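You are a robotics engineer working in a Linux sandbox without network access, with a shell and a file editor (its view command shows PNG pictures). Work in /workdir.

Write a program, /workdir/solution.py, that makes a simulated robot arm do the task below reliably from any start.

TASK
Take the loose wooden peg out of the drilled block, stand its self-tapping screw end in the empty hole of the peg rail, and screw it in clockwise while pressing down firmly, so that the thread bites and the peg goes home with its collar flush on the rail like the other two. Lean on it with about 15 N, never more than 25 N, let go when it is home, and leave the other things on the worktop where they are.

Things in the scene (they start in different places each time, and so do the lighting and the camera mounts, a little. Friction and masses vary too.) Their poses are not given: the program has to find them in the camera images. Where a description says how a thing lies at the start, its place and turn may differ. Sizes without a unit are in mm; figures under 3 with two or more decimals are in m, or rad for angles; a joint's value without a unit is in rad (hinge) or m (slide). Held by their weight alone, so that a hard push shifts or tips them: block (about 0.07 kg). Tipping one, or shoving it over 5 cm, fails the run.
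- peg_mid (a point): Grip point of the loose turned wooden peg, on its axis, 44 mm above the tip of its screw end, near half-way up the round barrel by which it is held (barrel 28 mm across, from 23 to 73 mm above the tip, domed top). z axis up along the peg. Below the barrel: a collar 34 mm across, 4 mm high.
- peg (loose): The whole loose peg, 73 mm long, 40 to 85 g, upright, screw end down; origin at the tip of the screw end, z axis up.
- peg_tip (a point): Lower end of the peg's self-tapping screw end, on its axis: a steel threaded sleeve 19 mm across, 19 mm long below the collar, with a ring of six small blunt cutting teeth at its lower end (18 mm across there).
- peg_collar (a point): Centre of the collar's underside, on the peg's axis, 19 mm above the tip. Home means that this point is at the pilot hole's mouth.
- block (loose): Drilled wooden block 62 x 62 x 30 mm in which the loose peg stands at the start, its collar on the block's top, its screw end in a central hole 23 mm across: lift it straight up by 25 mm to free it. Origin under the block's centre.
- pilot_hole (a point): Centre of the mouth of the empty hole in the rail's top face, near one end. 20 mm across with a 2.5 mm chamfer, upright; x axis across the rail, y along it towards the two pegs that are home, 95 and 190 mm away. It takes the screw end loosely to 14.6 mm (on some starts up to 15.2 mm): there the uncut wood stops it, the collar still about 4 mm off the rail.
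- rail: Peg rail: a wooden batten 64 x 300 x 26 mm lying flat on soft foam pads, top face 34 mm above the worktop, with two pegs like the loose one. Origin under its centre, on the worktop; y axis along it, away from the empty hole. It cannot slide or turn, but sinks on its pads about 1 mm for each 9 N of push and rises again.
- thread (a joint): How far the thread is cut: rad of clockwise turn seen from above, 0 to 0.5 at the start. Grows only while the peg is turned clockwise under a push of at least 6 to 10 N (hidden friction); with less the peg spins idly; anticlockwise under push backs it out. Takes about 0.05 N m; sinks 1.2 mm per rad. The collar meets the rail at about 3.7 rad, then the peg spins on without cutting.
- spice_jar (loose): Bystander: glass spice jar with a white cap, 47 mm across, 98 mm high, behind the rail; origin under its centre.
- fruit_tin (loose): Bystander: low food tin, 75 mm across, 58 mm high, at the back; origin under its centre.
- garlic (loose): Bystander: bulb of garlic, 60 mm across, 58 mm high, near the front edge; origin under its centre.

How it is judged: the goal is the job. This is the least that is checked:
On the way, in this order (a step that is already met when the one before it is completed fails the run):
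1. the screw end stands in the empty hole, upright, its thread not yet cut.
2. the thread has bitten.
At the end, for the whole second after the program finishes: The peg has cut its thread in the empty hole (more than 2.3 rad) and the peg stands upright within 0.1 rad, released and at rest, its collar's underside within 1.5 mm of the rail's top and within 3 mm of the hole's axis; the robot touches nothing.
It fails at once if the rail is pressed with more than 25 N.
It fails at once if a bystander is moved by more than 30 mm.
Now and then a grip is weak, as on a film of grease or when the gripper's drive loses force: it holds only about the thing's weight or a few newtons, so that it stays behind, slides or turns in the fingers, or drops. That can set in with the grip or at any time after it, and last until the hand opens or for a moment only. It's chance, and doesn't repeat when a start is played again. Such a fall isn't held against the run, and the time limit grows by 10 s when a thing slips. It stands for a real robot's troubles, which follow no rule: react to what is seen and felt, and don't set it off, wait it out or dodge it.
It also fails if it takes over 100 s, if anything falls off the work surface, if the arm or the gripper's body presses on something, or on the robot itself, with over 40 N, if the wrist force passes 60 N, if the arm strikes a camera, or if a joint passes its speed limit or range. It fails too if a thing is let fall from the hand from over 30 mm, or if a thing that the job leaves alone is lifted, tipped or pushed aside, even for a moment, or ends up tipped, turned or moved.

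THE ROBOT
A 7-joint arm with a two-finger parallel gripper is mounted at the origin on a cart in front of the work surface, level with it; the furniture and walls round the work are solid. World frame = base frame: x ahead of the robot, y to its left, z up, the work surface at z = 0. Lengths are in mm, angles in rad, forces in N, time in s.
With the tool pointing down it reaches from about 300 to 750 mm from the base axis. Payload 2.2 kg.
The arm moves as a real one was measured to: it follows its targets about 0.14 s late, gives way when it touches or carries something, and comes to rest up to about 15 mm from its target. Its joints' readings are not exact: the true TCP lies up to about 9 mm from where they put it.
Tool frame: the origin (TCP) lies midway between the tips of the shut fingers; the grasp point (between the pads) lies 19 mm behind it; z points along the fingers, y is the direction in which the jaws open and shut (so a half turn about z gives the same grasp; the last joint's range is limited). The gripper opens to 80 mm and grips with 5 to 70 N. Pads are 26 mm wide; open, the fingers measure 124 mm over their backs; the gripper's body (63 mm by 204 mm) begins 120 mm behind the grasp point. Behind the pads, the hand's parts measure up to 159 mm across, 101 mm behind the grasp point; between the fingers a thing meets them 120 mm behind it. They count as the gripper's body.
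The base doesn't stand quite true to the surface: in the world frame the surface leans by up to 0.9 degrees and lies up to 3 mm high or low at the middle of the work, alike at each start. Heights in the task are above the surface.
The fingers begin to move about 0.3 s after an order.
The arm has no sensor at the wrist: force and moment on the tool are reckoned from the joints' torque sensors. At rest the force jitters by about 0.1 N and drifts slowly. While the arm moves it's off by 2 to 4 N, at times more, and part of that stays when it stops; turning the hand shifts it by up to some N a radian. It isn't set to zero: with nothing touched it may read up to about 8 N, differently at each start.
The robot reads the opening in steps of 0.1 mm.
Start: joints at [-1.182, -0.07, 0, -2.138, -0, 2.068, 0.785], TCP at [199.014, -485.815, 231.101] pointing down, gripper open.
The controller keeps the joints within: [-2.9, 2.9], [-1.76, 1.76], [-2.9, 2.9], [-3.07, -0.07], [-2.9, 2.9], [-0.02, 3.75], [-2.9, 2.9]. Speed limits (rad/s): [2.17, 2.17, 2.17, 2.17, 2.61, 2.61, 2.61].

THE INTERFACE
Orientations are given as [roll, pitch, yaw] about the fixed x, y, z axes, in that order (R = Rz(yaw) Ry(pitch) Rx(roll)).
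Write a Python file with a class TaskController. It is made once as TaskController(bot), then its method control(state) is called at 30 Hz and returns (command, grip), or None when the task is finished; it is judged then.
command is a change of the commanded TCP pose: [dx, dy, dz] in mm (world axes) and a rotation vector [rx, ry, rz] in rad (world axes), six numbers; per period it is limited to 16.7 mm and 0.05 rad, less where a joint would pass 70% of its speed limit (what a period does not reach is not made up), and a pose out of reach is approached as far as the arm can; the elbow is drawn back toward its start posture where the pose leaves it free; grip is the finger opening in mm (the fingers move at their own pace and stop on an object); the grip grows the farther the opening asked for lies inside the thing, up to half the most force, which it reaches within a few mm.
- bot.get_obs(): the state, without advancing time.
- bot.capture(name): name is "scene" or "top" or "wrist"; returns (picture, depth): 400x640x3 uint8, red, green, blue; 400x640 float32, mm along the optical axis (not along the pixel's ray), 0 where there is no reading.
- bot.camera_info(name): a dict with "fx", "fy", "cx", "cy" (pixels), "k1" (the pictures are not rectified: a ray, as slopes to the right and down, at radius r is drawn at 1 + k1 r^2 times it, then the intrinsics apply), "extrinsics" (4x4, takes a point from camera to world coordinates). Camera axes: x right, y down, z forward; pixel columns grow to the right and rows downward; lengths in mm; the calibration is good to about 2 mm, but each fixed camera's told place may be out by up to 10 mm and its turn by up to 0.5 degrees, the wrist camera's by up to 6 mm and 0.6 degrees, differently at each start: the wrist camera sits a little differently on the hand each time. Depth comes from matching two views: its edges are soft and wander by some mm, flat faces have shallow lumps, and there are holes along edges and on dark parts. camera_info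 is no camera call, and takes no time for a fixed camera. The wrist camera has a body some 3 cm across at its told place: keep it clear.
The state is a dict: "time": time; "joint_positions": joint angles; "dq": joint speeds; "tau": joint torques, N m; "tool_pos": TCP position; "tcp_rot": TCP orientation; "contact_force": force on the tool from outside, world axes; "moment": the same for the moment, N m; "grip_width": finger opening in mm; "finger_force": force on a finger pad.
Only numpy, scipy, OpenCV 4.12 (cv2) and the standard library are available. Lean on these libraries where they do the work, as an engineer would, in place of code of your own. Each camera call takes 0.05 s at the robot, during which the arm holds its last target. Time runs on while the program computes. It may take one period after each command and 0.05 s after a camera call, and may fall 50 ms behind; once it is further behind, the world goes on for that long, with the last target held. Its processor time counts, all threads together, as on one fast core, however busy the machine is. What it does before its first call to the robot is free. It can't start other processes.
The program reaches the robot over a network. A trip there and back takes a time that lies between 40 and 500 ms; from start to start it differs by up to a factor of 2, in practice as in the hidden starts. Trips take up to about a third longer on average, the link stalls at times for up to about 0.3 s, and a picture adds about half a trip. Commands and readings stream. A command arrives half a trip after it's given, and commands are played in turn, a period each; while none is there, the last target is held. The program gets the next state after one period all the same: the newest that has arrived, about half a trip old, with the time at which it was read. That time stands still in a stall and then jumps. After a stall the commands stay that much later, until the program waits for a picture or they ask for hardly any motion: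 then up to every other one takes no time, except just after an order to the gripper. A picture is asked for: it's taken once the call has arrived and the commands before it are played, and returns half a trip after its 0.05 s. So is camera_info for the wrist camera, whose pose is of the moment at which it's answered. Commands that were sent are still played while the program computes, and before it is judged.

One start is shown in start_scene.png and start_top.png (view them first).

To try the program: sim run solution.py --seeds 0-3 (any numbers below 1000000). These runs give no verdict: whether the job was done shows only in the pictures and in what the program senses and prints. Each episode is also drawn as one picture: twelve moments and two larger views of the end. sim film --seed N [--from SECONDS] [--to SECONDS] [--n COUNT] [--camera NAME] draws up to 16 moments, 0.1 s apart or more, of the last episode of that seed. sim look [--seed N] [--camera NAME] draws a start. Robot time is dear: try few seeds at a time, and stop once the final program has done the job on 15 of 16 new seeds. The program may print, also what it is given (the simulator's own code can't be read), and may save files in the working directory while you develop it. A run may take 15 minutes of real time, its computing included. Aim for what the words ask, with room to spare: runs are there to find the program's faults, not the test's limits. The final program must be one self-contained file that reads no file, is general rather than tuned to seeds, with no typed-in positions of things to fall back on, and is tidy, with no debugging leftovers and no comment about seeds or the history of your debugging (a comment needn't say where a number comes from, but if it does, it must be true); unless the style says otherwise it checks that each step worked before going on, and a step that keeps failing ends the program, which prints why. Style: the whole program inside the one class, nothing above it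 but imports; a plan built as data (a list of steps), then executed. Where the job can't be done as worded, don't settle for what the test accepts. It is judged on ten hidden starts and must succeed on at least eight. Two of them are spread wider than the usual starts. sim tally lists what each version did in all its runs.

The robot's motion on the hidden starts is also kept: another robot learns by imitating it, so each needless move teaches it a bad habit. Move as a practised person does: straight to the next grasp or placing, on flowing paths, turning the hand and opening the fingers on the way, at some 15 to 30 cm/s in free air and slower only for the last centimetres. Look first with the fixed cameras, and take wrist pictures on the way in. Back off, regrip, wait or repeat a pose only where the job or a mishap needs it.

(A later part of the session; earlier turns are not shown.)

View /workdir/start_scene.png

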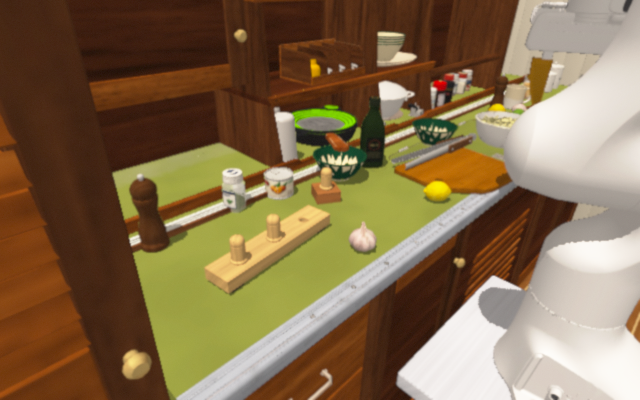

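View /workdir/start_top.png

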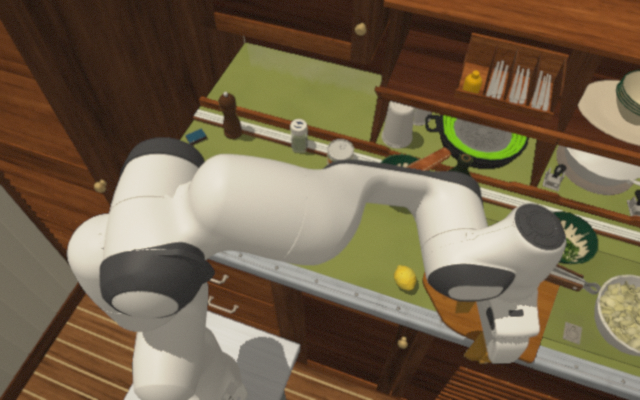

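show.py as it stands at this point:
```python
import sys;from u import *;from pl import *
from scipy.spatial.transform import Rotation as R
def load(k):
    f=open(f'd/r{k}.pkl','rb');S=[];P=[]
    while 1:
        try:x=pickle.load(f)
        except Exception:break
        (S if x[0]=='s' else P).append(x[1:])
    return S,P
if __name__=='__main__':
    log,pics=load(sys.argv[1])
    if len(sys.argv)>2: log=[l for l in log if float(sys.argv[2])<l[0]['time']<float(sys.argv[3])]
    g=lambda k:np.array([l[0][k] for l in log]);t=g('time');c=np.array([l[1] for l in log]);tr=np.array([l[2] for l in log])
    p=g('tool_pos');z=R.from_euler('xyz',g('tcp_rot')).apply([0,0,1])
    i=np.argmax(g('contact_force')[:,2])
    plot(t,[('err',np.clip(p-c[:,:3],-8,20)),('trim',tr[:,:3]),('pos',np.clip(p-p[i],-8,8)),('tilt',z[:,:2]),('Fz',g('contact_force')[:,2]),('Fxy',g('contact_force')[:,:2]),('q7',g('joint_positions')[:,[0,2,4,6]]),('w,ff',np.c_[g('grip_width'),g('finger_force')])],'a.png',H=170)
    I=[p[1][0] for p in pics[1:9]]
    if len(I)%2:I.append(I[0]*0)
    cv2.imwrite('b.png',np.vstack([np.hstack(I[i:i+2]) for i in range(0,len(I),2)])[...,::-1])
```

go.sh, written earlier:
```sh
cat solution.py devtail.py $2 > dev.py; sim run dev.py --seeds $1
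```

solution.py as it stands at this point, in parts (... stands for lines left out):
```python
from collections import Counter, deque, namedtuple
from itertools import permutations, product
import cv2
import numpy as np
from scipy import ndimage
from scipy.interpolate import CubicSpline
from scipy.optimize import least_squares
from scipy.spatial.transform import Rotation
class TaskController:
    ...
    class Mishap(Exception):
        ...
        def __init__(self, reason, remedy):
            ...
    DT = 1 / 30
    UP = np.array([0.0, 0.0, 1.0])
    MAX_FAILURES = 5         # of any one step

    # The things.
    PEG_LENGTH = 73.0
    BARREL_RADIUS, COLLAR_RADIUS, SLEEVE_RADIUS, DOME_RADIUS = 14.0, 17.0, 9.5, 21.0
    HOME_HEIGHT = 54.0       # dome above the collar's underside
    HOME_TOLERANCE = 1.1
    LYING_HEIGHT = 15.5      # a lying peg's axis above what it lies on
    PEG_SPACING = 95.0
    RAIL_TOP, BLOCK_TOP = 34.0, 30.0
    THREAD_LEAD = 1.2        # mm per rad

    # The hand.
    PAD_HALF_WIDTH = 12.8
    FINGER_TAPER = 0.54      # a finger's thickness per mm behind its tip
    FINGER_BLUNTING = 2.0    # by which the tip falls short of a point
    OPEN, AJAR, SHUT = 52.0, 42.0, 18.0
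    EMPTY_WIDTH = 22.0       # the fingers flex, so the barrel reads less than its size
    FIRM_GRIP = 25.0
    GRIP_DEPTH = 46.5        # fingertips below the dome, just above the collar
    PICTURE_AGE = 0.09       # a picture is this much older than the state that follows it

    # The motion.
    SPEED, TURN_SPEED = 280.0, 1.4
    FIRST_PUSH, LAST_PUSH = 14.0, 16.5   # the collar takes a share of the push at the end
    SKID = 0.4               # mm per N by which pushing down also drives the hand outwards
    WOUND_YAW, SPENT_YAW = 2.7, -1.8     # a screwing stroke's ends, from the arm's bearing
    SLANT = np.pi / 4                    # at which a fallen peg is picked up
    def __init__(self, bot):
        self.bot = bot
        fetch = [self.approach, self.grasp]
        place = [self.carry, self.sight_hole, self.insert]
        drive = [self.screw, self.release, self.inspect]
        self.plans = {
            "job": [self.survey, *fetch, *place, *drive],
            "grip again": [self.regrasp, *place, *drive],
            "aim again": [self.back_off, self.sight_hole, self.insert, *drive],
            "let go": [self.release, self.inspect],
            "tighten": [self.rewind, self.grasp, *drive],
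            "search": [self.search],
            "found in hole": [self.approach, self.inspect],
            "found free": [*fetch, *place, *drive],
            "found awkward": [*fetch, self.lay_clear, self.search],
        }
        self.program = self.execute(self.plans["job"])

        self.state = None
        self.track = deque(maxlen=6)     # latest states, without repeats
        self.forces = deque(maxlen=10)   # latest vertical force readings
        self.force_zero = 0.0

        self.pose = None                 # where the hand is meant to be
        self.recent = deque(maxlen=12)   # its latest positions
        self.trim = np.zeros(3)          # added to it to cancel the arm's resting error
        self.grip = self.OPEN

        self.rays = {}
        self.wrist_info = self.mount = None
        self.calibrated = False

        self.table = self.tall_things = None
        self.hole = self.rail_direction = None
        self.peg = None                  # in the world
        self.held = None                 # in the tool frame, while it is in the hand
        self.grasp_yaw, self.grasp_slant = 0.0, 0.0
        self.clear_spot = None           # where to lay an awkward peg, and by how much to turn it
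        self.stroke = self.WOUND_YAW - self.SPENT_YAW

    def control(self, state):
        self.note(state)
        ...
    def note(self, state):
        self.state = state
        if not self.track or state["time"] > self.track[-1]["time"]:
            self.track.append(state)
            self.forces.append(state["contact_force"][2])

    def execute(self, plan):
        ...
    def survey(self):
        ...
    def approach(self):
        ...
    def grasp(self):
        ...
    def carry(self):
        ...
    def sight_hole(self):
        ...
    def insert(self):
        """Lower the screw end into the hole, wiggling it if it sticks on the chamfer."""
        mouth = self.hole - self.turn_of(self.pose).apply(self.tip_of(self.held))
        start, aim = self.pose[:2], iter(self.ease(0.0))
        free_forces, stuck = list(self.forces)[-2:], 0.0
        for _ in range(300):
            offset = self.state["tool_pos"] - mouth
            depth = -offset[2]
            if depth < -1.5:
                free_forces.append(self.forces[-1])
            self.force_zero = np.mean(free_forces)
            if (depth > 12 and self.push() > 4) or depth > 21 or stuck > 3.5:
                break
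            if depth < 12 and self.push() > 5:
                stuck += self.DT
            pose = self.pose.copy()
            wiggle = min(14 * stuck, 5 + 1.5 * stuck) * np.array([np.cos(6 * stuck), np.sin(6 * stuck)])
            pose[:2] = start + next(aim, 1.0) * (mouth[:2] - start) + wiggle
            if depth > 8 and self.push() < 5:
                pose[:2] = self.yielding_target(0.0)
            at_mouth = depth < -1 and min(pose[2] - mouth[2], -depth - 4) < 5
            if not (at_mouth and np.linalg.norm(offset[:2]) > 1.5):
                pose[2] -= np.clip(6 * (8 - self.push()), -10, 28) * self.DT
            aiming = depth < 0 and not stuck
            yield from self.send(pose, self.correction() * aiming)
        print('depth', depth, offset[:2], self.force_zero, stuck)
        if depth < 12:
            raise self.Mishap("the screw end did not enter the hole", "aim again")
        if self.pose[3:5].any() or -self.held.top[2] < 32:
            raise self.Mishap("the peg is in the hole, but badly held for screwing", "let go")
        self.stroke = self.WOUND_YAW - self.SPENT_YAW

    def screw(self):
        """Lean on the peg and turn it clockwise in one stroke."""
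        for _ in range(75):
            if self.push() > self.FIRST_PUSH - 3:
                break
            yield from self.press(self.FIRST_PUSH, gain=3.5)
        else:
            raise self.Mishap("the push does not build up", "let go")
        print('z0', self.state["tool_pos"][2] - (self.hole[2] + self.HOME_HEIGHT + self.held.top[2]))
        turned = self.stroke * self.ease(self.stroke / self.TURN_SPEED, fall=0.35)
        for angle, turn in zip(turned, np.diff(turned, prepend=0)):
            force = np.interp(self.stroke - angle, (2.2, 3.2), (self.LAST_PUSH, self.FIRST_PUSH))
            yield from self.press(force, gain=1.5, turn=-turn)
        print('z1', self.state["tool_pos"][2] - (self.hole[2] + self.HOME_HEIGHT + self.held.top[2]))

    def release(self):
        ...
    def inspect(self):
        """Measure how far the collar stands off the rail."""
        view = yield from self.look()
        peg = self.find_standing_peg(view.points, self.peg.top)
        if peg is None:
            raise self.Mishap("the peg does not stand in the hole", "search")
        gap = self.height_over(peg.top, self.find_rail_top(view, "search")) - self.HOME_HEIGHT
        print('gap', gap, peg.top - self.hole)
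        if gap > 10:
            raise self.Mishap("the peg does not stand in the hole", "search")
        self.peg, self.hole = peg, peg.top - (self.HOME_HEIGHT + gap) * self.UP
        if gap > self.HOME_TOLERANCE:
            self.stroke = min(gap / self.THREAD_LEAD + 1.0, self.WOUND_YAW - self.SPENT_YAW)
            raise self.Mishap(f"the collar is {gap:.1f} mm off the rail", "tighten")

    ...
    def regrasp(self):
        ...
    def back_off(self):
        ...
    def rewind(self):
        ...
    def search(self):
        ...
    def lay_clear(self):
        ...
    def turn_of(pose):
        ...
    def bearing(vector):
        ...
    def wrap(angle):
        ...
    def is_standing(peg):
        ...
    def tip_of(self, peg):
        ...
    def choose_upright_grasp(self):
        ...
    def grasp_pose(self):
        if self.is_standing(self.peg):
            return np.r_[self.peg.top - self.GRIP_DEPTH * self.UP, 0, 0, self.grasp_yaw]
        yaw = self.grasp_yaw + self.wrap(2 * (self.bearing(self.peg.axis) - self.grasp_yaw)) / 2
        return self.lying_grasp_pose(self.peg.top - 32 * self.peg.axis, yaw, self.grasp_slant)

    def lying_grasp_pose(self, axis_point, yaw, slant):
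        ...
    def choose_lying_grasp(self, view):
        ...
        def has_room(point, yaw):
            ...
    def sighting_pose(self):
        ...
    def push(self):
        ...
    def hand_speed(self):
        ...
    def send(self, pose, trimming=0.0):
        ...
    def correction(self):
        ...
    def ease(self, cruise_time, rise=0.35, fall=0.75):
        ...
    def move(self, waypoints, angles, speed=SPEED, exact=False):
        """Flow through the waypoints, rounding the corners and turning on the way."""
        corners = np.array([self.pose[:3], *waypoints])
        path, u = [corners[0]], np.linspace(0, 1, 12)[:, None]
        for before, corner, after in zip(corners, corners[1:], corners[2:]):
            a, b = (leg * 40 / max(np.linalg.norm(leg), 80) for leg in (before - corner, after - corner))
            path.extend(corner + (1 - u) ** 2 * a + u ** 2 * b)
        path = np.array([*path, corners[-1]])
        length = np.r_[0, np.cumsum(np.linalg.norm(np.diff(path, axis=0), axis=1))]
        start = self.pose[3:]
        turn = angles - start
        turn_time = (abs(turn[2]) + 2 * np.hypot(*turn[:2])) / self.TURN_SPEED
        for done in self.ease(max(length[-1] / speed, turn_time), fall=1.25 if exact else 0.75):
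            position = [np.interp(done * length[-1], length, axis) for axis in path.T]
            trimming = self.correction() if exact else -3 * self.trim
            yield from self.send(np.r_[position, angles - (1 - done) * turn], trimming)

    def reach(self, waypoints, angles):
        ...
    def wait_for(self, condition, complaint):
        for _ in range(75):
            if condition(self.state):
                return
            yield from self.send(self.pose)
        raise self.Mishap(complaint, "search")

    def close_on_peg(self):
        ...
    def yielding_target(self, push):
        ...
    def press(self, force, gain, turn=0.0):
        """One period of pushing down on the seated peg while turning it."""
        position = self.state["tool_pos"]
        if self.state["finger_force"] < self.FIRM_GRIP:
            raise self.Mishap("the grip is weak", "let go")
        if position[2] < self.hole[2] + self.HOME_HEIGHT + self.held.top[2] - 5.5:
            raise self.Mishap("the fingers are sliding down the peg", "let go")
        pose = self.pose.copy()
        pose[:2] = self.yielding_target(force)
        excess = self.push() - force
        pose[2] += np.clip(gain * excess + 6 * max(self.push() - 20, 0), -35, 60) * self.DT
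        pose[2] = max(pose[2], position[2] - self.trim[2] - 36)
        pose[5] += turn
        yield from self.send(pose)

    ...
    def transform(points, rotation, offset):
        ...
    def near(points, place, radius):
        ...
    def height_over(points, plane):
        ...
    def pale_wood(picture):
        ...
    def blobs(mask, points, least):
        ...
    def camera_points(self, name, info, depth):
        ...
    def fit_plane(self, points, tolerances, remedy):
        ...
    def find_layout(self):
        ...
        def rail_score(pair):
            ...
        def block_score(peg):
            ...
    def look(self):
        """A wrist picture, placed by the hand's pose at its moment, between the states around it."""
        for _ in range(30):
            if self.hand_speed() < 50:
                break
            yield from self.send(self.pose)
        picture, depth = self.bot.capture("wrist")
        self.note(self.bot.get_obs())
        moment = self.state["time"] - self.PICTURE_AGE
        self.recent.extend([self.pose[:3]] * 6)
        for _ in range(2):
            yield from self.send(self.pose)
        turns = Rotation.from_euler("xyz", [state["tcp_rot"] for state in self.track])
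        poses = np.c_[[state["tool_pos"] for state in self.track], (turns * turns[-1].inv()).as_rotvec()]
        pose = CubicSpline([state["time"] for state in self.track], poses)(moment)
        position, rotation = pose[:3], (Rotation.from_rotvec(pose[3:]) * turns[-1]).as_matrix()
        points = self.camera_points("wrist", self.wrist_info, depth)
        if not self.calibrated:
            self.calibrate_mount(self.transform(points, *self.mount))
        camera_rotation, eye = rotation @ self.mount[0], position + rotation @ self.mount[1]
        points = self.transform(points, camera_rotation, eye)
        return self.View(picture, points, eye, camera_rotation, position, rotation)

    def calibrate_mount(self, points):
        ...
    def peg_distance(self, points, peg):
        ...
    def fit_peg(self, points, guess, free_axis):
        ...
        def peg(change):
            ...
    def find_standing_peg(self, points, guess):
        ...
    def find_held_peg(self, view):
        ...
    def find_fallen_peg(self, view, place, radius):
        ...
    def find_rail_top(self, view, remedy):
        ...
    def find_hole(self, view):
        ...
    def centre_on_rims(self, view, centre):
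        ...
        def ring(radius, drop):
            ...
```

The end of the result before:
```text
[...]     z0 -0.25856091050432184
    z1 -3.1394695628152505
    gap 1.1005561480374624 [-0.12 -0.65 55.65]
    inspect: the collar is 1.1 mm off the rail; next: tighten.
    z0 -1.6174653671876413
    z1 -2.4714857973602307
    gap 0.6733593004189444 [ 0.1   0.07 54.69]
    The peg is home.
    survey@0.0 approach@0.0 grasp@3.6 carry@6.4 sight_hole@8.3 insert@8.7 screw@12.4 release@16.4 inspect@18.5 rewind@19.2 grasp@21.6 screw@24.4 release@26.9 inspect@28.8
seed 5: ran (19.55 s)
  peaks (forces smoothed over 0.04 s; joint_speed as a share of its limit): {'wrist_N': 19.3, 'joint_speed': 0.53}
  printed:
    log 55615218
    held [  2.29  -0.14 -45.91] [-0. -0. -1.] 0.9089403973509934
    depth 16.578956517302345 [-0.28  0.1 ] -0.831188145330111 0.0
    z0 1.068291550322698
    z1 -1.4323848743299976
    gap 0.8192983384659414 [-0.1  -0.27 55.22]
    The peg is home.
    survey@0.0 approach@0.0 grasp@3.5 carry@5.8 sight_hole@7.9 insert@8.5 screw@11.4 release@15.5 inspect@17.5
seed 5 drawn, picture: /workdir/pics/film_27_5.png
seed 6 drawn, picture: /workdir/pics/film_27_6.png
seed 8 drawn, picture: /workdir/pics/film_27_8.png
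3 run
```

```bash
cd /workdir; cat > an5.py <<'E'
from show import *
rows=[]
for k in sys.argv[1:]:
    S,P=load(k)
    print(k)
    for s in S[::5]:
        st=s[0]
        if st['contact_force'][2]>9: print('%.1f q7 %.2f z %.2f F %.1f Mz %.2f tau7 %.2f'%(st['time'],st['joint_positions'][6],st['tool_pos'][2],st['contact_force'][2],st['moment'][2],st['tau'][6]),st['contact_force'][:2].round(0),(st['tool_pos']-s[1][:3]-s[2]).round(1),(1000*R.from_euler('xyz',st['tcp_rot']).apply([0,0,1])[:2]).round())
E
python3 an5.py 55615046 55616803
```

```text
55615046
11.5 q7 -1.90 z 48.16 F 11.3 Mz -1.25 tau7 -1.03 [-3. -7.] [ 3.9 -0.6 22.3] [ 0. -8.]
11.7 q7 -1.90 z 47.56 F 14.0 Mz -1.38 tau7 -1.15 [-4. -8.] [ 4.4 -0.5 22.1] [ 3. -8.]
11.8 q7 -1.90 z 47.20 F 15.9 Mz -1.26 tau7 -1.03 [-4. -7.] [ 4.8 -0.4 21.4] [ 4. -8.]
12.0 q7 -1.89 z 47.10 F 16.4 Mz -0.96 tau7 -0.46 [-5. -6.] [ 5.  -0.4 20.7] [ 5. -7.]
12.2 q7 -1.76 z 47.14 F 15.3 Mz -1.42 tau7 -1.02 [-5. -8.] [ 5.5 -0.5 20.3] [ 6. -5.]
12.2 q7 -1.70 z 47.13 F 17.2 Mz -1.32 tau7 -0.91 [-6. -7.] [ 5.5 -0.4 19.7] [ 6. -6.]
12.5 q7 -1.37 z 46.73 F 17.7 Mz -1.29 tau7 -0.92 [-8. -7.] [ 5.1 -0.5 18.5] [ 5. -7.]
12.7 q7 -1.16 z 46.44 F 15.9 Mz -1.52 tau7 -1.15 [-10.  -7.] [ 4.8 -0.6 17.3] [ 4. -5.]
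12.8 q7 -0.93 z 46.16 F 16.5 Mz -1.31 tau7 -0.99 [-12.  -5.] [ 4.7 -0.5 16.4] [ 3. -5.]
13.0 q7 -0.71 z 45.86 F 17.7 Mz -1.73 tau7 -1.43 [-14.  -6.] [ 4.6 -0.4 15.4] [ 3. -4.]
13.2 q7 -0.48 z 45.63 F 16.3 Mz -1.39 tau7 -1.05 [-13.  -4.] [ 4.7 -0.2 14.7] [ 2. -3.]
13.3 q7 -0.24 z 45.44 F 18.0 Mz -1.50 tau7 -1.23 [-14.  -3.] [ 4.8  0.1 14.2] [ 1. -3.]
13.5 q7 -0.01 z 45.28 F 15.8 Mz -1.29 tau7 -0.96 [-14.  -2.] [ 5.   0.3 13.9] [ 0. -2.]
13.7 q7 0.21 z 45.18 F 16.7 Mz -1.12 tau7 -0.76 [-13.  -1.] [ 5.2  0.6 13.7] [ 0. -2.]
13.8 q7 0.39 z 45.12 F 15.2 Mz -1.12 tau7 -0.82 [-13.   0.] [ 5.4  0.7 13.7] [-0. -1.]
14.0 q7 0.63 z 45.11 F 14.6 Mz -0.96 tau7 -0.65 [-11.   3.] [ 5.6  0.9 14.1] [-0. -1.]
14.2 q7 0.90 z 45.20 F 13.3 Mz -0.66 tau7 -0.38 [-8.  3.] [ 5.9  1.1 14.8] [ 0. -0.]
14.3 q7 1.12 z 45.33 F 11.8 Mz -0.69 tau7 -0.43 [-6.  5.] [ 6.1  1.1 15.7] [0. 0.]
14.5 q7 1.37 z 45.39 F 12.0 Mz -0.40 tau7 -0.08 [-6.  3.] [ 6.5  1.2 16.7] [2. 1.]
14.6 q7 1.48 z 45.38 F 12.4 Mz -0.54 tau7 -0.24 [-6.  4.] [ 6.6  1.  17.7] [3. 1.]
14.8 q7 1.82 z 45.41 F 11.9 Mz -0.48 tau7 -0.25 [-3.  4.] [ 7.1  1.1 18.7] [6. 2.]
15.0 q7 1.97 z 45.41 F 10.3 Mz 0.09 tau7 0.53 [-1.  1.] [ 7.2  0.9 19.8] [8. 2.]
15.2 q7 2.19 z 45.46 F 12.3 Mz 0.01 tau7 0.31 [-1.  1.] [ 7.3  0.8 19.4] [11.  3.]
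15.3 q7 2.37 z 45.48 F 12.4 Mz -0.07 tau7 0.11 [ 0. -0.] [4.1 0.5 7.2] [13.  3.]
15.5 q7 2.49 z 45.40 F 13.0 Mz 0.04 tau7 0.31 [-1. -0.] [ 1.3  0.1 -3.7] [15.  3.]
15.7 q7 2.51 z 45.40 F 12.6 Mz -0.15 tau7 0.21 [0. 1.] [ 0.9  0.1 -5. ] [15.  3.]
24.2 q7 0.43 z 45.28 F 11.4 Mz -1.11 tau7 -1.35 [-10.  -2.] [ 3.3  0.7 21.6] [-2.  2.]
24.4 q7 0.43 z 44.53 F 14.4 Mz -0.90 tau7 -1.08 [-10.  -3.] [ 4.3  0.5 21.8] [1. 2.]
24.5 q7 0.43 z 44.23 F 16.3 Mz -0.91 tau7 -0.68 [-11.  -3.] [ 4.9  0.3 21.8] [3. 2.]
24.7 q7 0.47 z 44.04 F 18.1 Mz -1.01 tau7 -0.48 [-11.   0.] [ 5.4  0.2 21.7] [3. 2.]
24.9 q7 0.64 z 43.83 F 17.9 Mz -0.85 tau7 -0.50 [-11.   0.] [ 5.7  0.3 21.2] [4. 2.]
25.0 q7 0.86 z 43.80 F 17.7 Mz -0.88 tau7 -0.56 [-11.   2.] [ 6.   0.6 20.8] [4. 0.]
25.2 q7 1.08 z 43.85 F 18.8 Mz -0.75 tau7 -0.42 [-8.  4.] [ 6.2  0.8 20.6] [ 4. -1.]
25.4 q7 1.32 z 43.94 F 16.0 Mz -0.42 tau7 -0.13 [-7.  3.] [ 6.5  0.9 20.5] [ 5. -1.]
25.5 q7 1.56 z 44.04 F 14.1 Mz -0.54 tau7 -0.14 [-5.  4.] [ 6.7  0.9 20.7] [7. 0.]
25.7 q7 1.74 z 44.13 F 14.3 Mz -0.23 tau7 0.06 [-4.  3.] [ 6.9  0.8 21.3] [8. 0.]
25.8 q7 1.99 z 44.22 F 15.0 Mz -0.24 tau7 0.06 [-3.  3.] [ 7.1  0.7 21.7] [10.  1.]
26.0 q7 2.22 z 44.32 F 12.8 Mz -0.04 tau7 0.25 [-2.  1.] [ 7.3  0.6 22.3] [12.  2.]
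26.2 q7 2.41 z 44.39 F 13.3 Mz -0.23 tau7 -0.11 [-0.  1.] [ 7.2  0.5 21.6] [14.  2.]
26.4 q7 2.50 z 44.38 F 14.6 Mz -0.15 tau7 0.17 [-0. -0.] [3.9 0.2 8.3] [15.  2.]
26.5 q7 2.52 z 44.38 F 13.9 Mz -0.03 tau7 0.35 [-0. -0.] [ 0.7  0.  -3.5] [15.  2.]
55616803
12.4 q7 -1.89 z 46.84 F 9.5 Mz 0.72 tau7 0.86 [ 1. 11.] [ 2.4 -1.4 16.3] [ 1. -7.]
12.6 q7 -1.89 z 46.83 F 9.9 Mz 0.75 tau7 0.91 [ 1. 12.] [ 3.4 -0.9 19.5] [ 2. -8.]
12.7 q7 -1.89 z 46.46 F 11.4 Mz 0.81 tau7 0.90 [ 2. 12.] [ 4.1 -0.5 22.1] [ 2. -8.]
12.9 q7 -1.89 z 45.99 F 13.3 Mz 0.82 tau7 0.93 [ 1. 13.] [ 4.6 -0.3 23.1] [ 4. -8.]
13.1 q7 -1.89 z 45.54 F 14.7 Mz 0.81 tau7 0.84 [-0. 13.] [ 4.9 -0.1 23.1] [ 6. -8.]
13.2 q7 -1.89 z 45.24 F 15.1 Mz 0.85 tau7 1.01 [-0. 13.] [ 5.1  0.  22.9] [ 7. -8.]
13.4 q7 -1.88 z 45.16 F 15.9 Mz 0.81 tau7 1.29 [-1. 13.] [ 5.3  0.  22.8] [ 7. -5.]
13.6 q7 -1.74 z 45.07 F 17.7 Mz 0.83 tau7 1.27 [ 0. 14.] [ 5.5 -0.3 22.3] [ 7. -4.]
13.7 q7 -1.54 z 44.85 F 18.5 Mz 0.53 tau7 0.80 [-2. 12.] [ 5.3 -0.2 21.6] [ 7. -5.]
13.9 q7 -1.33 z 44.49 F 18.3 Mz 0.69 tau7 1.03 [ 2. 12.] [ 4.9 -0.4 20.6] [ 6. -5.]
14.1 q7 -1.10 z 44.09 F 19.3 Mz 0.40 tau7 0.73 [ 0. 11.] [ 4.6 -0.5 19.5] [ 5. -4.]
14.2 q7 -0.88 z 43.72 F 19.3 Mz 0.25 tau7 0.52 [ 0. 11.] [ 4.4 -0.3 18.2] [ 4. -3.]
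14.4 q7 -0.68 z 43.44 F 19.9 Mz 0.36 tau7 0.60 [4. 9.] [ 4.3 -0.1 17.1] [ 2. -2.]
14.6 q7 -0.43 z 43.25 F 19.3 Mz 0.19 tau7 0.51 [3. 6.] [ 4.2  0.3 16.3] [ 1. -1.]
14.8 q7 -0.18 z 43.08 F 18.8 Mz 0.00 tau7 0.33 [4. 6.] [ 4.3  0.7 15.8] [-1. -0.]
14.9 q7 0.04 z 42.92 F 17.5 Mz -0.10 tau7 0.19 [4. 5.] [ 4.5  1.  15.5] [-1.  0.]
15.1 q7 0.25 z 42.82 F 18.1 Mz -0.03 tau7 0.25 [5. 2.] [ 4.7  1.3 15.3] [-1.  1.]
15.2 q7 0.49 z 42.78 F 18.0 Mz -0.25 tau7 0.08 [4. 2.] [ 4.9  1.7 15.2] [-2.  2.]
15.4 q7 0.72 z 42.80 F 15.7 Mz -0.40 tau7 -0.09 [6. 2.] [ 5.2  1.9 15.7] [-2.  3.]
15.6 q7 0.93 z 42.92 F 14.7 Mz -0.31 tau7 -0.00 [ 4. -0.] [ 5.5  2.1 16.5] [-2.  3.]
15.7 q7 1.18 z 43.04 F 13.6 Mz -0.33 tau7 -0.03 [3. 0.] [ 5.9  2.3 17.8] [-0.  4.]
15.9 q7 1.40 z 43.03 F 12.4 Mz -0.30 tau7 0.02 [ 2. -0.] [ 6.3  2.2 18.9] [2. 5.]
16.1 q7 1.64 z 43.05 F 13.8 Mz -0.20 tau7 0.05 [ 1. -1.] [ 6.7  2.3 20.2] [6. 6.]
16.2 q7 1.87 z 43.10 F 13.8 Mz -0.03 tau7 0.23 [-1. -0.] [ 7.   2.2 21.6] [9. 7.]
16.4 q7 2.10 z 43.17 F 11.6 Mz 0.05 tau7 0.37 [-1.  1.] [ 7.4  2.  22.9] [12.  8.]
16.6 q7 2.31 z 43.05 F 12.9 Mz 0.18 tau7 0.41 [-2.  2.] [ 6.7  1.8 18.2] [15.  9.]
16.7 q7 2.44 z 42.88 F 13.7 Mz 0.34 tau7 0.52 [-4.  4.] [2.9 0.6 1.8] [17.  8.]
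16.9 q7 2.48 z 42.88 F 13.4 Mz 0.32 tau7 0.68 [-4.  2.] [ 1.1  0.2 -5.1] [17.  8.]
17.1 q7 2.49 z 43.44 F 10.5 Mz 0.32 tau7 0.72 [-4.  2.] [ 1.5  0.5 -4.7] [17.  9.]
25.0 q7 0.67 z 46.53 F 11.1 Mz -0.42 tau7 -0.62 [7. 0.] [ 2.7  1.4 19.7] [-3.  3.]
25.2 q7 0.67 z 45.76 F 15.1 Mz -0.39 tau7 -0.63 [ 6. -0.] [ 3.7  1.2 21. ] [0. 3.]
25.3 q7 0.67 z 45.35 F 17.2 Mz -0.39 tau7 -0.55 [ 5. -0.] [ 4.6  1.  21.4] [2. 3.]
25.5 q7 0.68 z 45.14 F 17.7 Mz -0.36 tau7 0.12 [4. 2.] [ 5.2  0.8 21.5] [3. 3.]
25.7 q7 0.81 z 44.92 F 16.5 Mz -0.31 tau7 0.14 [4. 1.] [ 5.5  0.8 21.7] [4. 3.]
25.8 q7 1.02 z 44.75 F 16.8 Mz -0.19 tau7 0.15 [ 3. -1.] [ 5.7  1.2 21.9] [4. 2.]
26.0 q7 1.25 z 44.71 F 18.7 Mz -0.08 tau7 0.21 [-1. -1.] [ 6.   1.4 22.1] [ 5. -0.]
26.1 q7 1.33 z 44.72 F 18.3 Mz -0.13 tau7 0.18 [-0. -1.] [ 6.2  1.2 22.2] [ 6. -0.]
26.3 q7 1.60 z 44.78 F 17.6 Mz -0.32 tau7 0.22 [ 2. -0.] [ 6.4  1.3 22.6] [ 7. -0.]
26.5 q7 1.75 z 44.84 F 15.7 Mz -0.12 tau7 0.23 [-1.  1.] [ 6.6  1.1 23. ] [8. 3.]
26.7 q7 1.96 z 44.92 F 16.6 Mz 0.20 tau7 0.48 [-4.  1.] [ 6.7  1.2 23.8] [9. 3.]
26.8 q7 2.16 z 45.01 F 15.6 Mz 0.16 tau7 0.46 [-3.  1.] [ 6.8  1.1 24.6] [10.  4.]
27.0 q7 2.38 z 45.08 F 16.1 Mz 0.29 tau7 0.52 [-4.  2.] [ 5.9  1.1 19.7] [12.  4.]
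27.2 q7 2.49 z 45.05 F 16.3 Mz 0.39 tau7 0.64 [-5.  3.] [2.1 0.4 2.5] [14.  4.]
27.3 q7 2.51 z 45.04 F 15.7 Mz 0.43 tau7 0.78 [-4.  4.] [ 0.4  0.1 -4.8] [14.  4.]
27.5 q7 2.52 z 46.16 F 9.6 Mz 0.33 tau7 0.71 [-3.  4.] [ 0.6  0.3 -3.9] [13.  4.]
```

```bash
cd /workdir; python3 - <<'E'
exec(open('ed.py').read())
rep("trimming = self.correction() if exact else","trimming = self.correction() * (1, 0.4, 1) if exact else")
rep('''            yield from self.send(self.pose)
        raise self.Mishap(complaint''','''            free = self.grip == self.SHUT and self.state["grip_width"] > 40
            yield from self.send(self.pose, self.correction() * free)
        raise self.Mishap(complaint''')
rep("gain=1.5, turn","gain=3.0, turn")
rep("(2.2, 3.2)","(2.6, 3.6)")
save()
E
sh go.sh 6,8,9,10 2>&1 | grep -vE "cal|dip|refine"
```

```text
seed 6: ran (29.92 s)
  peaks (forces smoothed over 0.04 s; joint_speed as a share of its limit): {'wrist_N': 18.35, 'joint_speed': 0.54}
  printed:
    log 64750332
    held [  2.17   0.01 -46.68] [-0. -0. -1.] 0.9224924012158054
    depth 16.17979227976692 [-0.12  0.99] -0.335293991176949 0.0
    z0 1.866955196458271
    z1 -0.9402913100795445
    gap 1.2803846887852757 [ 0.95  0.62 55.85]
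    inspect: the collar is 1.3 mm off the rail; next: tighten.
    z0 -1.2837325503516723
    z1 -2.051786920708743
    gap 1.0151517180154173 [-0.18 -0.13 54.94]
    The peg is home.
    survey@0.0 approach@0.0 grasp@3.5 carry@5.9 sight_hole@7.5 insert@7.9 screw@11.1 release@15.1 inspect@17.2 rewind@18.0 grasp@20.4 screw@23.3 release@25.9 inspect@27.9
seed 8: ran (19.68 s)
  peaks (forces smoothed over 0.04 s; joint_speed as a share of its limit): {'wrist_N': 18.95, 'joint_speed': 0.53}
  printed:
    log 64755161
    held [  2.3   -0.15 -47.25] [-0. -0. -1.] 0.9033742331288344
    depth 16.26187780048184 [-0.4  -0.05] 1.0232521027148387 0.0
    z0 1.5093179550007392
    z1 -1.747397945835587
    gap 0.9007734883668164 [-0.23 -0.44 55.49]
    The peg is home.
    survey@0.0 approach@0.0 grasp@3.6 carry@6.0 sight_hole@8.0 insert@8.3 screw@11.6 release@15.6 inspect@17.6
seed 9: ran (18.58 s)
  peaks (forces smoothed over 0.04 s; joint_speed as a share of its limit): {'wrist_N': 17.03, 'joint_speed': 0.52}
  printed:
    log 64783538
    held [  0.9   0.  -46.7] [-0. -0. -1.] 0.919629057187017
    depth 16.534468308919323 [ 0.39 -0.03] -1.3653685641998752 0.0
    z0 1.5315074277050442
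    z1 -2.2881272938458466
    gap 0.8275893182968588 [ 0.69 -1.08 55.06]
    The peg is home.
    survey@0.0 approach@0.0 grasp@2.9 carry@5.5 sight_hole@7.5 insert@7.8 screw@10.8 release@14.8 inspect@16.7
seed 10: ran (22.05 s)
  peaks (forces smoothed over 0.04 s; joint_speed as a share of its limit): {'wrist_N': 19.74, 'joint_speed': 0.53}
  printed:
    log 64757145
    carry: the grip is weak; next: grip again.
    held [  2.44  -0.05 -47.79] [-0. -0. -1.] 0.9092356687898089
    depth 16.744256710453946 [0.26 0.22] 1.791439726187845 0.0
    z0 1.1913866840203582
    z1 -2.159227105166515
    gap 0.846851770262468 [ 0.93  0.17 55.44]
    The peg is home.
    survey@0.0 approach@0.0 grasp@3.3 carry@5.8 regrasp@6.0 carry@8.5 sight_hole@10.3 insert@11.1 screw@13.8 release@17.8 inspect@19.9
seed 6 drawn, picture: /workdir/pics/film_31_6.png
seed 8 drawn, picture: /workdir/pics/film_31_8.png
seed 9 drawn, picture: /workdir/pics/film_31_9.png
seed 10 drawn, picture: /workdir/pics/film_31_10.png
4 run
```

```bash
cd /workdir; python3 an5.py 64750332 | head -30; python3 show.py 64750332 2.5 19
```

View /workdir/a.png

```text
64750332
11.4 q7 -1.90 z 47.60 F 10.5 Mz -1.23 tau7 -1.02 [-4. -7.] [ 3.7 -0.7 21.4] [-0. -8.]
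11.6 q7 -1.90 z 47.01 F 12.6 Mz -1.25 tau7 -1.03 [-4. -7.] [ 4.3 -0.5 21.9] [ 2. -8.]
11.8 q7 -1.90 z 46.63 F 15.4 Mz -1.24 tau7 -1.07 [-4. -7.] [ 4.7 -0.4 21.3] [ 4. -8.]
12.0 q7 -1.89 z 46.42 F 15.6 Mz -1.15 tau7 -0.64 [-5. -6.] [ 5.  -0.4 20. ] [ 5. -7.]
12.1 q7 -1.77 z 46.47 F 14.4 Mz -1.31 tau7 -0.86 [-6. -8.] [ 5.5 -0.6 19.1] [ 6. -5.]
12.2 q7 -1.66 z 46.44 F 17.1 Mz -1.33 tau7 -0.97 [-6. -8.] [ 5.5 -0.3 18.4] [ 6. -6.]
12.4 q7 -1.37 z 46.14 F 17.6 Mz -1.42 tau7 -1.34 [-9. -7.] [ 5.2 -0.5 16.8] [ 5. -6.]
12.6 q7 -1.21 z 45.95 F 16.2 Mz -1.52 tau7 -1.14 [-8. -8.] [ 5.2 -0.5 15.5] [ 5. -6.]
12.8 q7 -0.94 z 45.65 F 16.3 Mz -1.49 tau7 -1.18 [-12.  -6.] [ 5.  -0.5 14.7] [ 4. -5.]
13.0 q7 -0.73 z 45.44 F 15.8 Mz -1.44 tau7 -1.14 [-11.  -6.] [ 5.  -0.4 14.3] [ 3. -5.]
13.1 q7 -0.50 z 45.25 F 16.2 Mz -1.28 tau7 -1.02 [-12.  -4.] [ 5.1 -0.1 14.3] [ 2. -4.]
13.3 q7 -0.27 z 45.07 F 15.4 Mz -1.51 tau7 -1.20 [-14.  -4.] [ 5.2  0.  14. ] [ 2. -3.]
13.4 q7 -0.07 z 44.93 F 15.7 Mz -1.24 tau7 -0.93 [-13.  -1.] [ 5.3  0.2 14.4] [ 1. -3.]
13.6 q7 0.19 z 44.82 F 15.4 Mz -1.15 tau7 -0.83 [-12.  -1.] [ 5.4  0.5 14.6] [ 1. -2.]
13.8 q7 0.38 z 44.77 F 15.3 Mz -1.36 tau7 -1.02 [-13.   1.] [ 5.6  0.6 15.2] [ 1. -1.]
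14.0 q7 0.65 z 44.78 F 13.0 Mz -0.95 tau7 -0.63 [-10.   2.] [ 5.8  0.8 16.2] [ 1. -1.]
14.1 q7 0.87 z 44.85 F 13.8 Mz -0.65 tau7 -0.35 [-8.  2.] [ 6.   0.9 17.8] [1. 0.]
14.3 q7 1.11 z 44.87 F 15.0 Mz -0.55 tau7 -0.26 [-6.  3.] [ 6.2  1.  19.4] [2. 1.]
14.4 q7 1.32 z 44.72 F 13.9 Mz -0.51 tau7 -0.26 [-7.  3.] [ 6.5  1.  20.5] [4. 2.]
14.6 q7 1.52 z 44.63 F 14.0 Mz -0.49 tau7 -0.13 [-6.  4.] [ 6.7  0.9 21.6] [6. 3.]
14.6 q7 1.52 z 44.63 F 14.0 Mz -0.49 tau7 -0.13 [-6.  4.] [ 6.7  0.6 22.7] [6. 3.]
14.9 q7 1.96 z 44.50 F 13.7 Mz -0.17 tau7 0.26 [-3.  2.] [ 7.2  0.9 23.4] [12.  4.]
15.1 q7 2.14 z 44.51 F 13.9 Mz -0.16 tau7 0.20 [-1.  1.] [ 7.3  0.7 24. ] [14.  6.]
15.3 q7 2.35 z 44.43 F 13.3 Mz -0.16 tau7 0.02 [-0.  0.] [ 4.9  0.5 12.8] [16.  6.]
15.5 q7 2.47 z 44.25 F 13.7 Mz -0.28 tau7 -0.02 [0. 0.] [ 1.4  0.2 -2.3] [17.  6.]
15.6 q7 2.50 z 44.23 F 14.0 Mz -0.07 tau7 0.30 [-1. -0.] [ 0.8  0.1 -5.3] [17.  5.]
24.1 q7 0.52 z 44.24 F 12.5 Mz -0.96 tau7 -1.30 [-10.  -2.] [ 3.3  0.6 21.9] [-2.  2.]
24.3 q7 0.52 z 43.62 F 15.3 Mz -0.94 tau7 -1.29 [-11.  -2.] [ 4.3  0.4 22.8] [1. 2.]
24.4 q7 0.52 z 43.31 F 17.1 Mz -0.79 tau7 -0.65 [-10.  -3.] [ 5.   0.3 22.9] [2. 2.]
```

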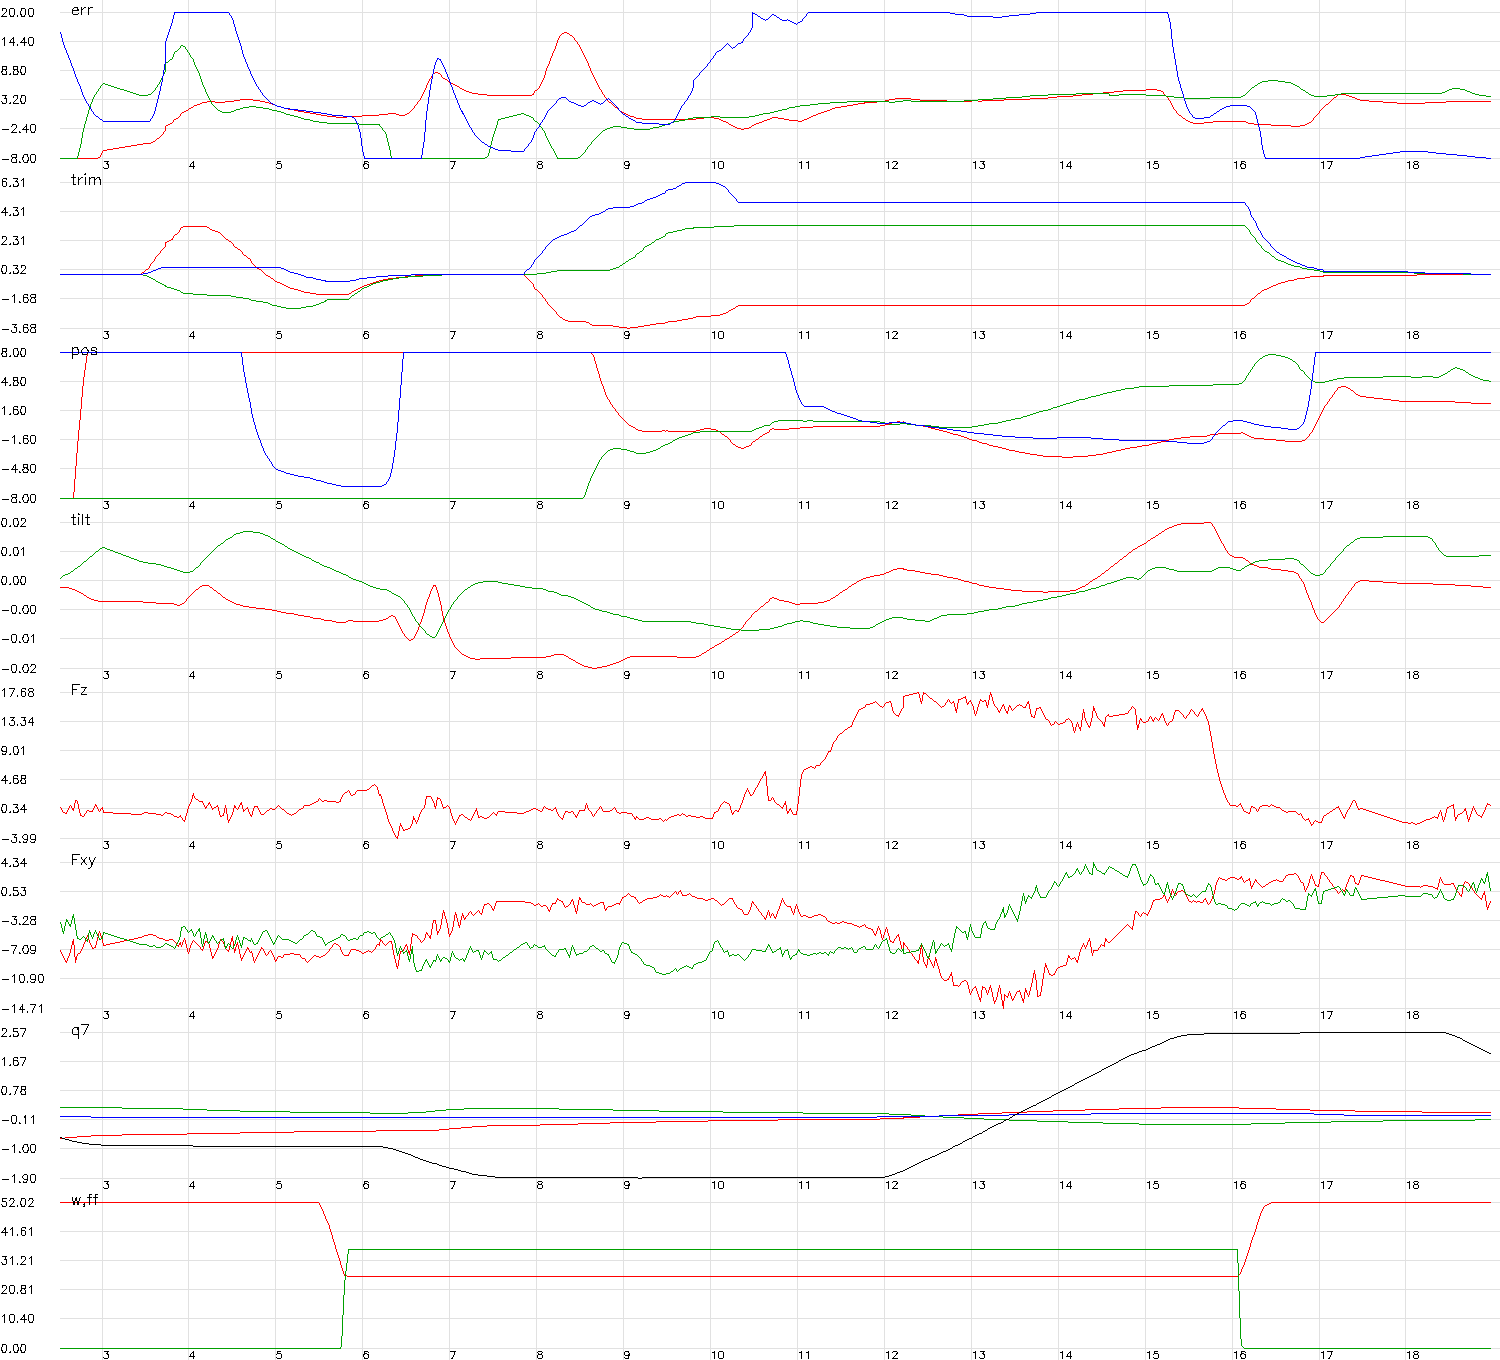

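```bash
cd /workdir; cat > x2.py <<'E'
_B2=TaskController
class TaskController(_B2):
    n=0; MAX_FAILURES=20; ln=(0,0)
    C=[((0,0),16.5),((0,.02),16.5),((0,-.02),16.5),((.02,0),16.5),((-.02,0),16.5),((0,0),19.5)]
    def press(s,f,gain,turn=0.):
        d=np.clip(np.array(s.ln)-s.pose[3:5],-.001,.001)
        p0=s.pose.copy()
        for c in super().press(f,gain,turn):
            s.pose=s.pose+np.r_[0,0,0,d,0]
            yield np.r_[c[:3],(s.turn_of(s.pose)*s.turn_of(p0).inv()).as_rotvec()]
    def release(s):
        yield from super().release()
    def inspect(s):
        try: yield from super().inspect()
        except s.Mishap as m: pass
        if s.n<len(s.C):
            s.stroke=1.8; s.ln,s.LAST_PUSH=s.C[s.n]; s.FIRST_PUSH=s.LAST_PUSH; print('== next',s.C[s.n]); s.n+=1; return 'tighten'
E
sh go.sh 6 x2.py | grep -vE "cal|dip|refine|z0|z1"
```

```text
seed 6: ran (80.91 s)
  peaks (forces smoothed over 0.04 s; joint_speed as a share of its limit): {'wrist_N': 23.97, 'joint_speed': 0.53}
  printed:
    log 72272604
    held [  2.17   0.01 -46.68] [-0. -0. -1.] 0.9224924012158054
    depth 16.17979227976692 [-0.12  0.99] -0.335293991176949 0.0
    gap 1.2803846887852757 [ 0.95  0.62 55.85]
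    == next ((0, 0), 16.5)
    gap 0.8754584683401134 [-0.24 -0.08 54.88]
    == next ((0, 0.02), 16.5)
    gap 1.0036106906841908 [-0.19  0.04 54.95]
    == next ((0, -0.02), 16.5)
    gap 0.9434723467769786 [ 0.34  0.04 55.02]
    == next ((0.02, 0), 16.5)
    gap 0.9158966228937828 [-0.1  -0.13 54.88]
    == next ((-0.02, 0), 16.5)
    gap 0.9181724033765519 [-0.3  -0.22 54.98]
    == next ((0, 0), 19.5)
    gap 0.9184330168191295 [ 0.25  0.05 54.78]
    The peg is home.
    survey@0.0 approach@0.0 grasp@3.5 carry@5.9 sight_hole@7.5 insert@7.9 screw@11.1 release@15.1 inspect@17.2 rewind@18.0 grasp@20.1 screw@23.2 release@25.9 inspect@27.9 rewind@28.5 grasp@30.7 screw@33.1 release@35.7 inspect@37.7 rewind@38.4 grasp@40.6 screw@43.5 release@46.1 inspect@47.9 rewind@48.9 grasp@51.1 screw@53.7 release@56.3 inspect@58.3 rewind@59.0 grasp@61.3 screw@64.2 release@66.7 inspect@68.5 rewind@69.3 grasp@71.5 screw@74.4 release@77.1 inspect@79.0
seed 6 drawn, picture: /workdir/pics/film_32_6.png
1 run
```

```bash
cd /workdir; python3 - <<'E'
exec(open('ed.py').read())
rep("        pose[2] += np.clip(gain * excess + 6 * max(self.push() - 20, 0), -35, 60) * self.DT\n",
"        rate = gain * min(excess, 0) + 1.5 * max(excess, 0) + 6 * max(self.push() - 19, 0)\n        pose[2] += np.clip(rate, -35, 60) * self.DT * self.fresh\n")
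rep("gain=3.0, turn","gain=4.0, turn")
rep('''        if not self.track or state["time"] > self.track[-1]["time"]:
''','''        self.fresh = not self.track or state["time"] > self.track[-1]["time"]
        if self.fresh:
''')
rep("        self.state = None\n","        self.state = None\n        self.fresh = False               # the link may deliver the same state again\n")
rep("            return np.r_[self.peg.top - self.GRIP_DEPTH * self.UP, 0, 0, self.grasp_yaw]",
"            pose = np.r_[self.peg.top, 0, 0, self.grasp_yaw]\n            pose[:3] += self.turn_of(pose).apply([self.GRIP_LEAD, 0, self.GRIP_DEPTH])\n            return pose")
rep("    PICTURE_AGE","    GRIP_LEAD = 1.7          # the hand comes to rest this far short of the axis, across the pads\n    PICTURE_AGE")
rep("HOME_TOLERANCE = 1.1\n","HOME_GAP, SPENT_GAP = 1.0, 1.3   # a seated collar springs back a little when let go\n")
rep('''        if gap > self.HOME_TOLERANCE:
''','''        thread_spent = gap > self.gap_before_stroke - 0.15
        self.gap, self.gap_before_stroke = gap, np.inf
        if gap > (self.SPENT_GAP if thread_spent else self.HOME_GAP):
''')
rep("        print('z1'","        self.gap_before_stroke = self.gap\n        print('z1'")
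rep("        self.stroke = self.WOUND_YAW - self.SPENT_YAW\n\n    def control","        self.stroke = self.WOUND_YAW - self.SPENT_YAW\n        self.gap = self.gap_before_stroke = np.inf\n\n    def control")
save()
E
cat > x3.py <<'E'
_B2=TaskController
class TaskController(_B2):
    k_=0
    def control(s,st):
        r=super().control(st)
        if r is None: return r
        if s.marks and (s.marks[-1][0]=='carry' or s.k_): s.k_+=1
        if not hasattr(s,'d0') and s.hole is not None: s.d0=DROP+int(s.hole[0]*7)%SPAN; print('drop at',s.d0)
        if s.k_ and s.d0<s.k_<s.d0+9: return r[0],31.
        return r
E
(echo "DROP=14;SPAN=10"; cat x3.py) > x3a.py; sh go.sh 11,12 x3a.py | grep -vE "cal|dip|refine|z0|z1"
```

```text
seed 11: ran (66.53 s, 0.21 s of it while the program computed)
  peaks (forces smoothed over 0.04 s; joint_speed as a share of its limit): {'wrist_N': 18.15, 'joint_speed': 0.69}
  printed:
    log 85332210
    drop at 16
    carry: the peg has slipped out of the fingers; next: search.
    lying [ 510.81 -191.23   20.07] [ 0.05 -1.    0.08] 0.7412353923205343 2395
    lying [ 507.38 -132.44   16.01] [-0.07  1.   -0.04] 0.8252730109204368 2563
    lying [ 415.73 -373.34   37.91] [ 0.71 -0.7   0.08] 0.3286467486818981 2842
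    lying [ 373.02 -331.28   32.8 ] [-0.68  0.73 -0.12] 0.31194295900178254 2805
    lying [ 429.76 -349.3    28.93] [ 0.96 -0.28  0.02] 0.38181818181818183 1978
    lying [ 373.8  -335.47   33.01] [-0.96  0.18  0.2 ] 0.38769230769230767 1949
    lying [ 498.51 -281.7    19.22] [ 0.18  0.98 -0.04] 0.22451994091580502 3381
    lying [ 487.84 -338.74   25.83] [-0.22 -0.97  0.11] 0.187683284457478 3406
    lying [753.71 -45.84  37.49] [0.01 1.   0.02] 0.3765541740674956 2814
    lying [ 753.18 -101.42   36.51] [ 0.01 -1.   -0.02] 0.4043887147335423 2552
    lying [ 644.   -104.11   63.75] [-0.72  0.12  0.68] 0.2888015717092338 1018
    lying [682.05 -95.75  34.76] [ 0.45  0.77 -0.45] 0.20874751491053678 503
    lying [ 651.21 -305.61   76.94] [-0.61 -0.79  0.04] 0.5008431703204047 1186
    lying [ 686.22 -259.69   74.86] [ 0.61  0.79 -0.04] 0.4907563025210084 1190
    lying [ 506.58 -130.19   15.22] [-0.06  1.   -0.05] 0.8704 3746
    lying [ 510.26 -188.92   19.41] [ 0.06 -0.99  0.08] 0.7453505007153076 3491
    held [-25.04  -0.86 -26.53] [-0.76 -0.04 -0.65] 0.9004815409309791
    depth 3.220606189105709 [ 3.81 -0.61] -4.8818502329236 3.5333333333333306
    insert: the screw end did not enter the hole; next: aim again.
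    held [-25.23  -0.94 -26.48] [-0.77 -0.03 -0.64] 0.8789808917197452
    depth 3.6216206403315425 [ 4.27 -1.57] -4.383885579052389 3.5333333333333306
    insert: the screw end did not enter the hole; next: aim again.
    held [-25.17  -1.09 -26.29] [-0.77 -0.04 -0.64] 0.9170653907496013
    depth 4.667762672411982 [ 4.24 -0.64] -4.416040650478358 3.5333333333333306
    insert: the screw end did not enter the hole; next: aim again.
    held [-25.57  -1.29 -26.21] [-0.78 -0.04 -0.63] 0.9049128367670365
    depth 3.4827117465316775 [ 4.06 -0.99] -5.012738158562101 3.5333333333333306
    insert: the screw end did not enter the hole; next: aim again.
    held [-25.71  -0.79 -26.18] [-0.78 -0.03 -0.63] 0.9154704944178629
    depth 3.8297184098721004 [ 3.4 -0.5] -4.881378783684151 3.5333333333333306
    Giving up at insert: the screw end did not enter the hole.
    survey@0.0 approach@0.0 grasp@3.2 carry@6.2 search@7.7 approach@9.5 grasp@14.5 carry@17.3 sight_hole@21.0 insert@21.4 back_off@28.9 sight_hole@30.1 insert@30.5 back_off@37.3 sight_hole@38.5 insert@39.1 back_off@46.3 sight_hole@47.4 insert@48.0 back_off@55.4 sight_hole@56.5 insert@57.2
seed 12: ran (9.92 s, 0.1 s of it while the program computed)
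  peaks (forces smoothed over 0.04 s; joint_speed as a share of its limit): {'wrist_N': 2.53, 'joint_speed': 0.39}
  printed:
    log 85334632
    drop at 16
    carry: the peg has slipped out of the fingers; next: search.
    lying [ 415.34 -152.89   23.8 ] [ 0.12  0.99 -0.03] 0.24096385542168675 3984
    lying [ 410.31 -211.05   31.14] [-0.02 -0.99  0.15] 0.2 4045
    lying [468.59 -19.55  17.77] [ 0.15  0.99 -0.05] 0.8653530377668309 2435
    lying [459.05 -78.26  22.05] [-0.17 -0.98  0.09] 0.7216312056737588 2254
    lying [ 429.91 -343.44   22.69] [ 0.96 -0.08 -0.26] 0.47987117552334946 1862
    lying [ 370.39 -336.65   35.21] [-0.98  0.14  0.15] 0.43630573248407645 1884
    Giving up at search: there is no room to stand the fallen peg up.
    survey@0.0 approach@0.0 grasp@3.3 carry@5.6 search@7.0
seed 11 drawn, picture: /workdir/pics/film_34_11.png
seed 12 drawn, picture: /workdir/pics/film_34_12.png
2 run
```

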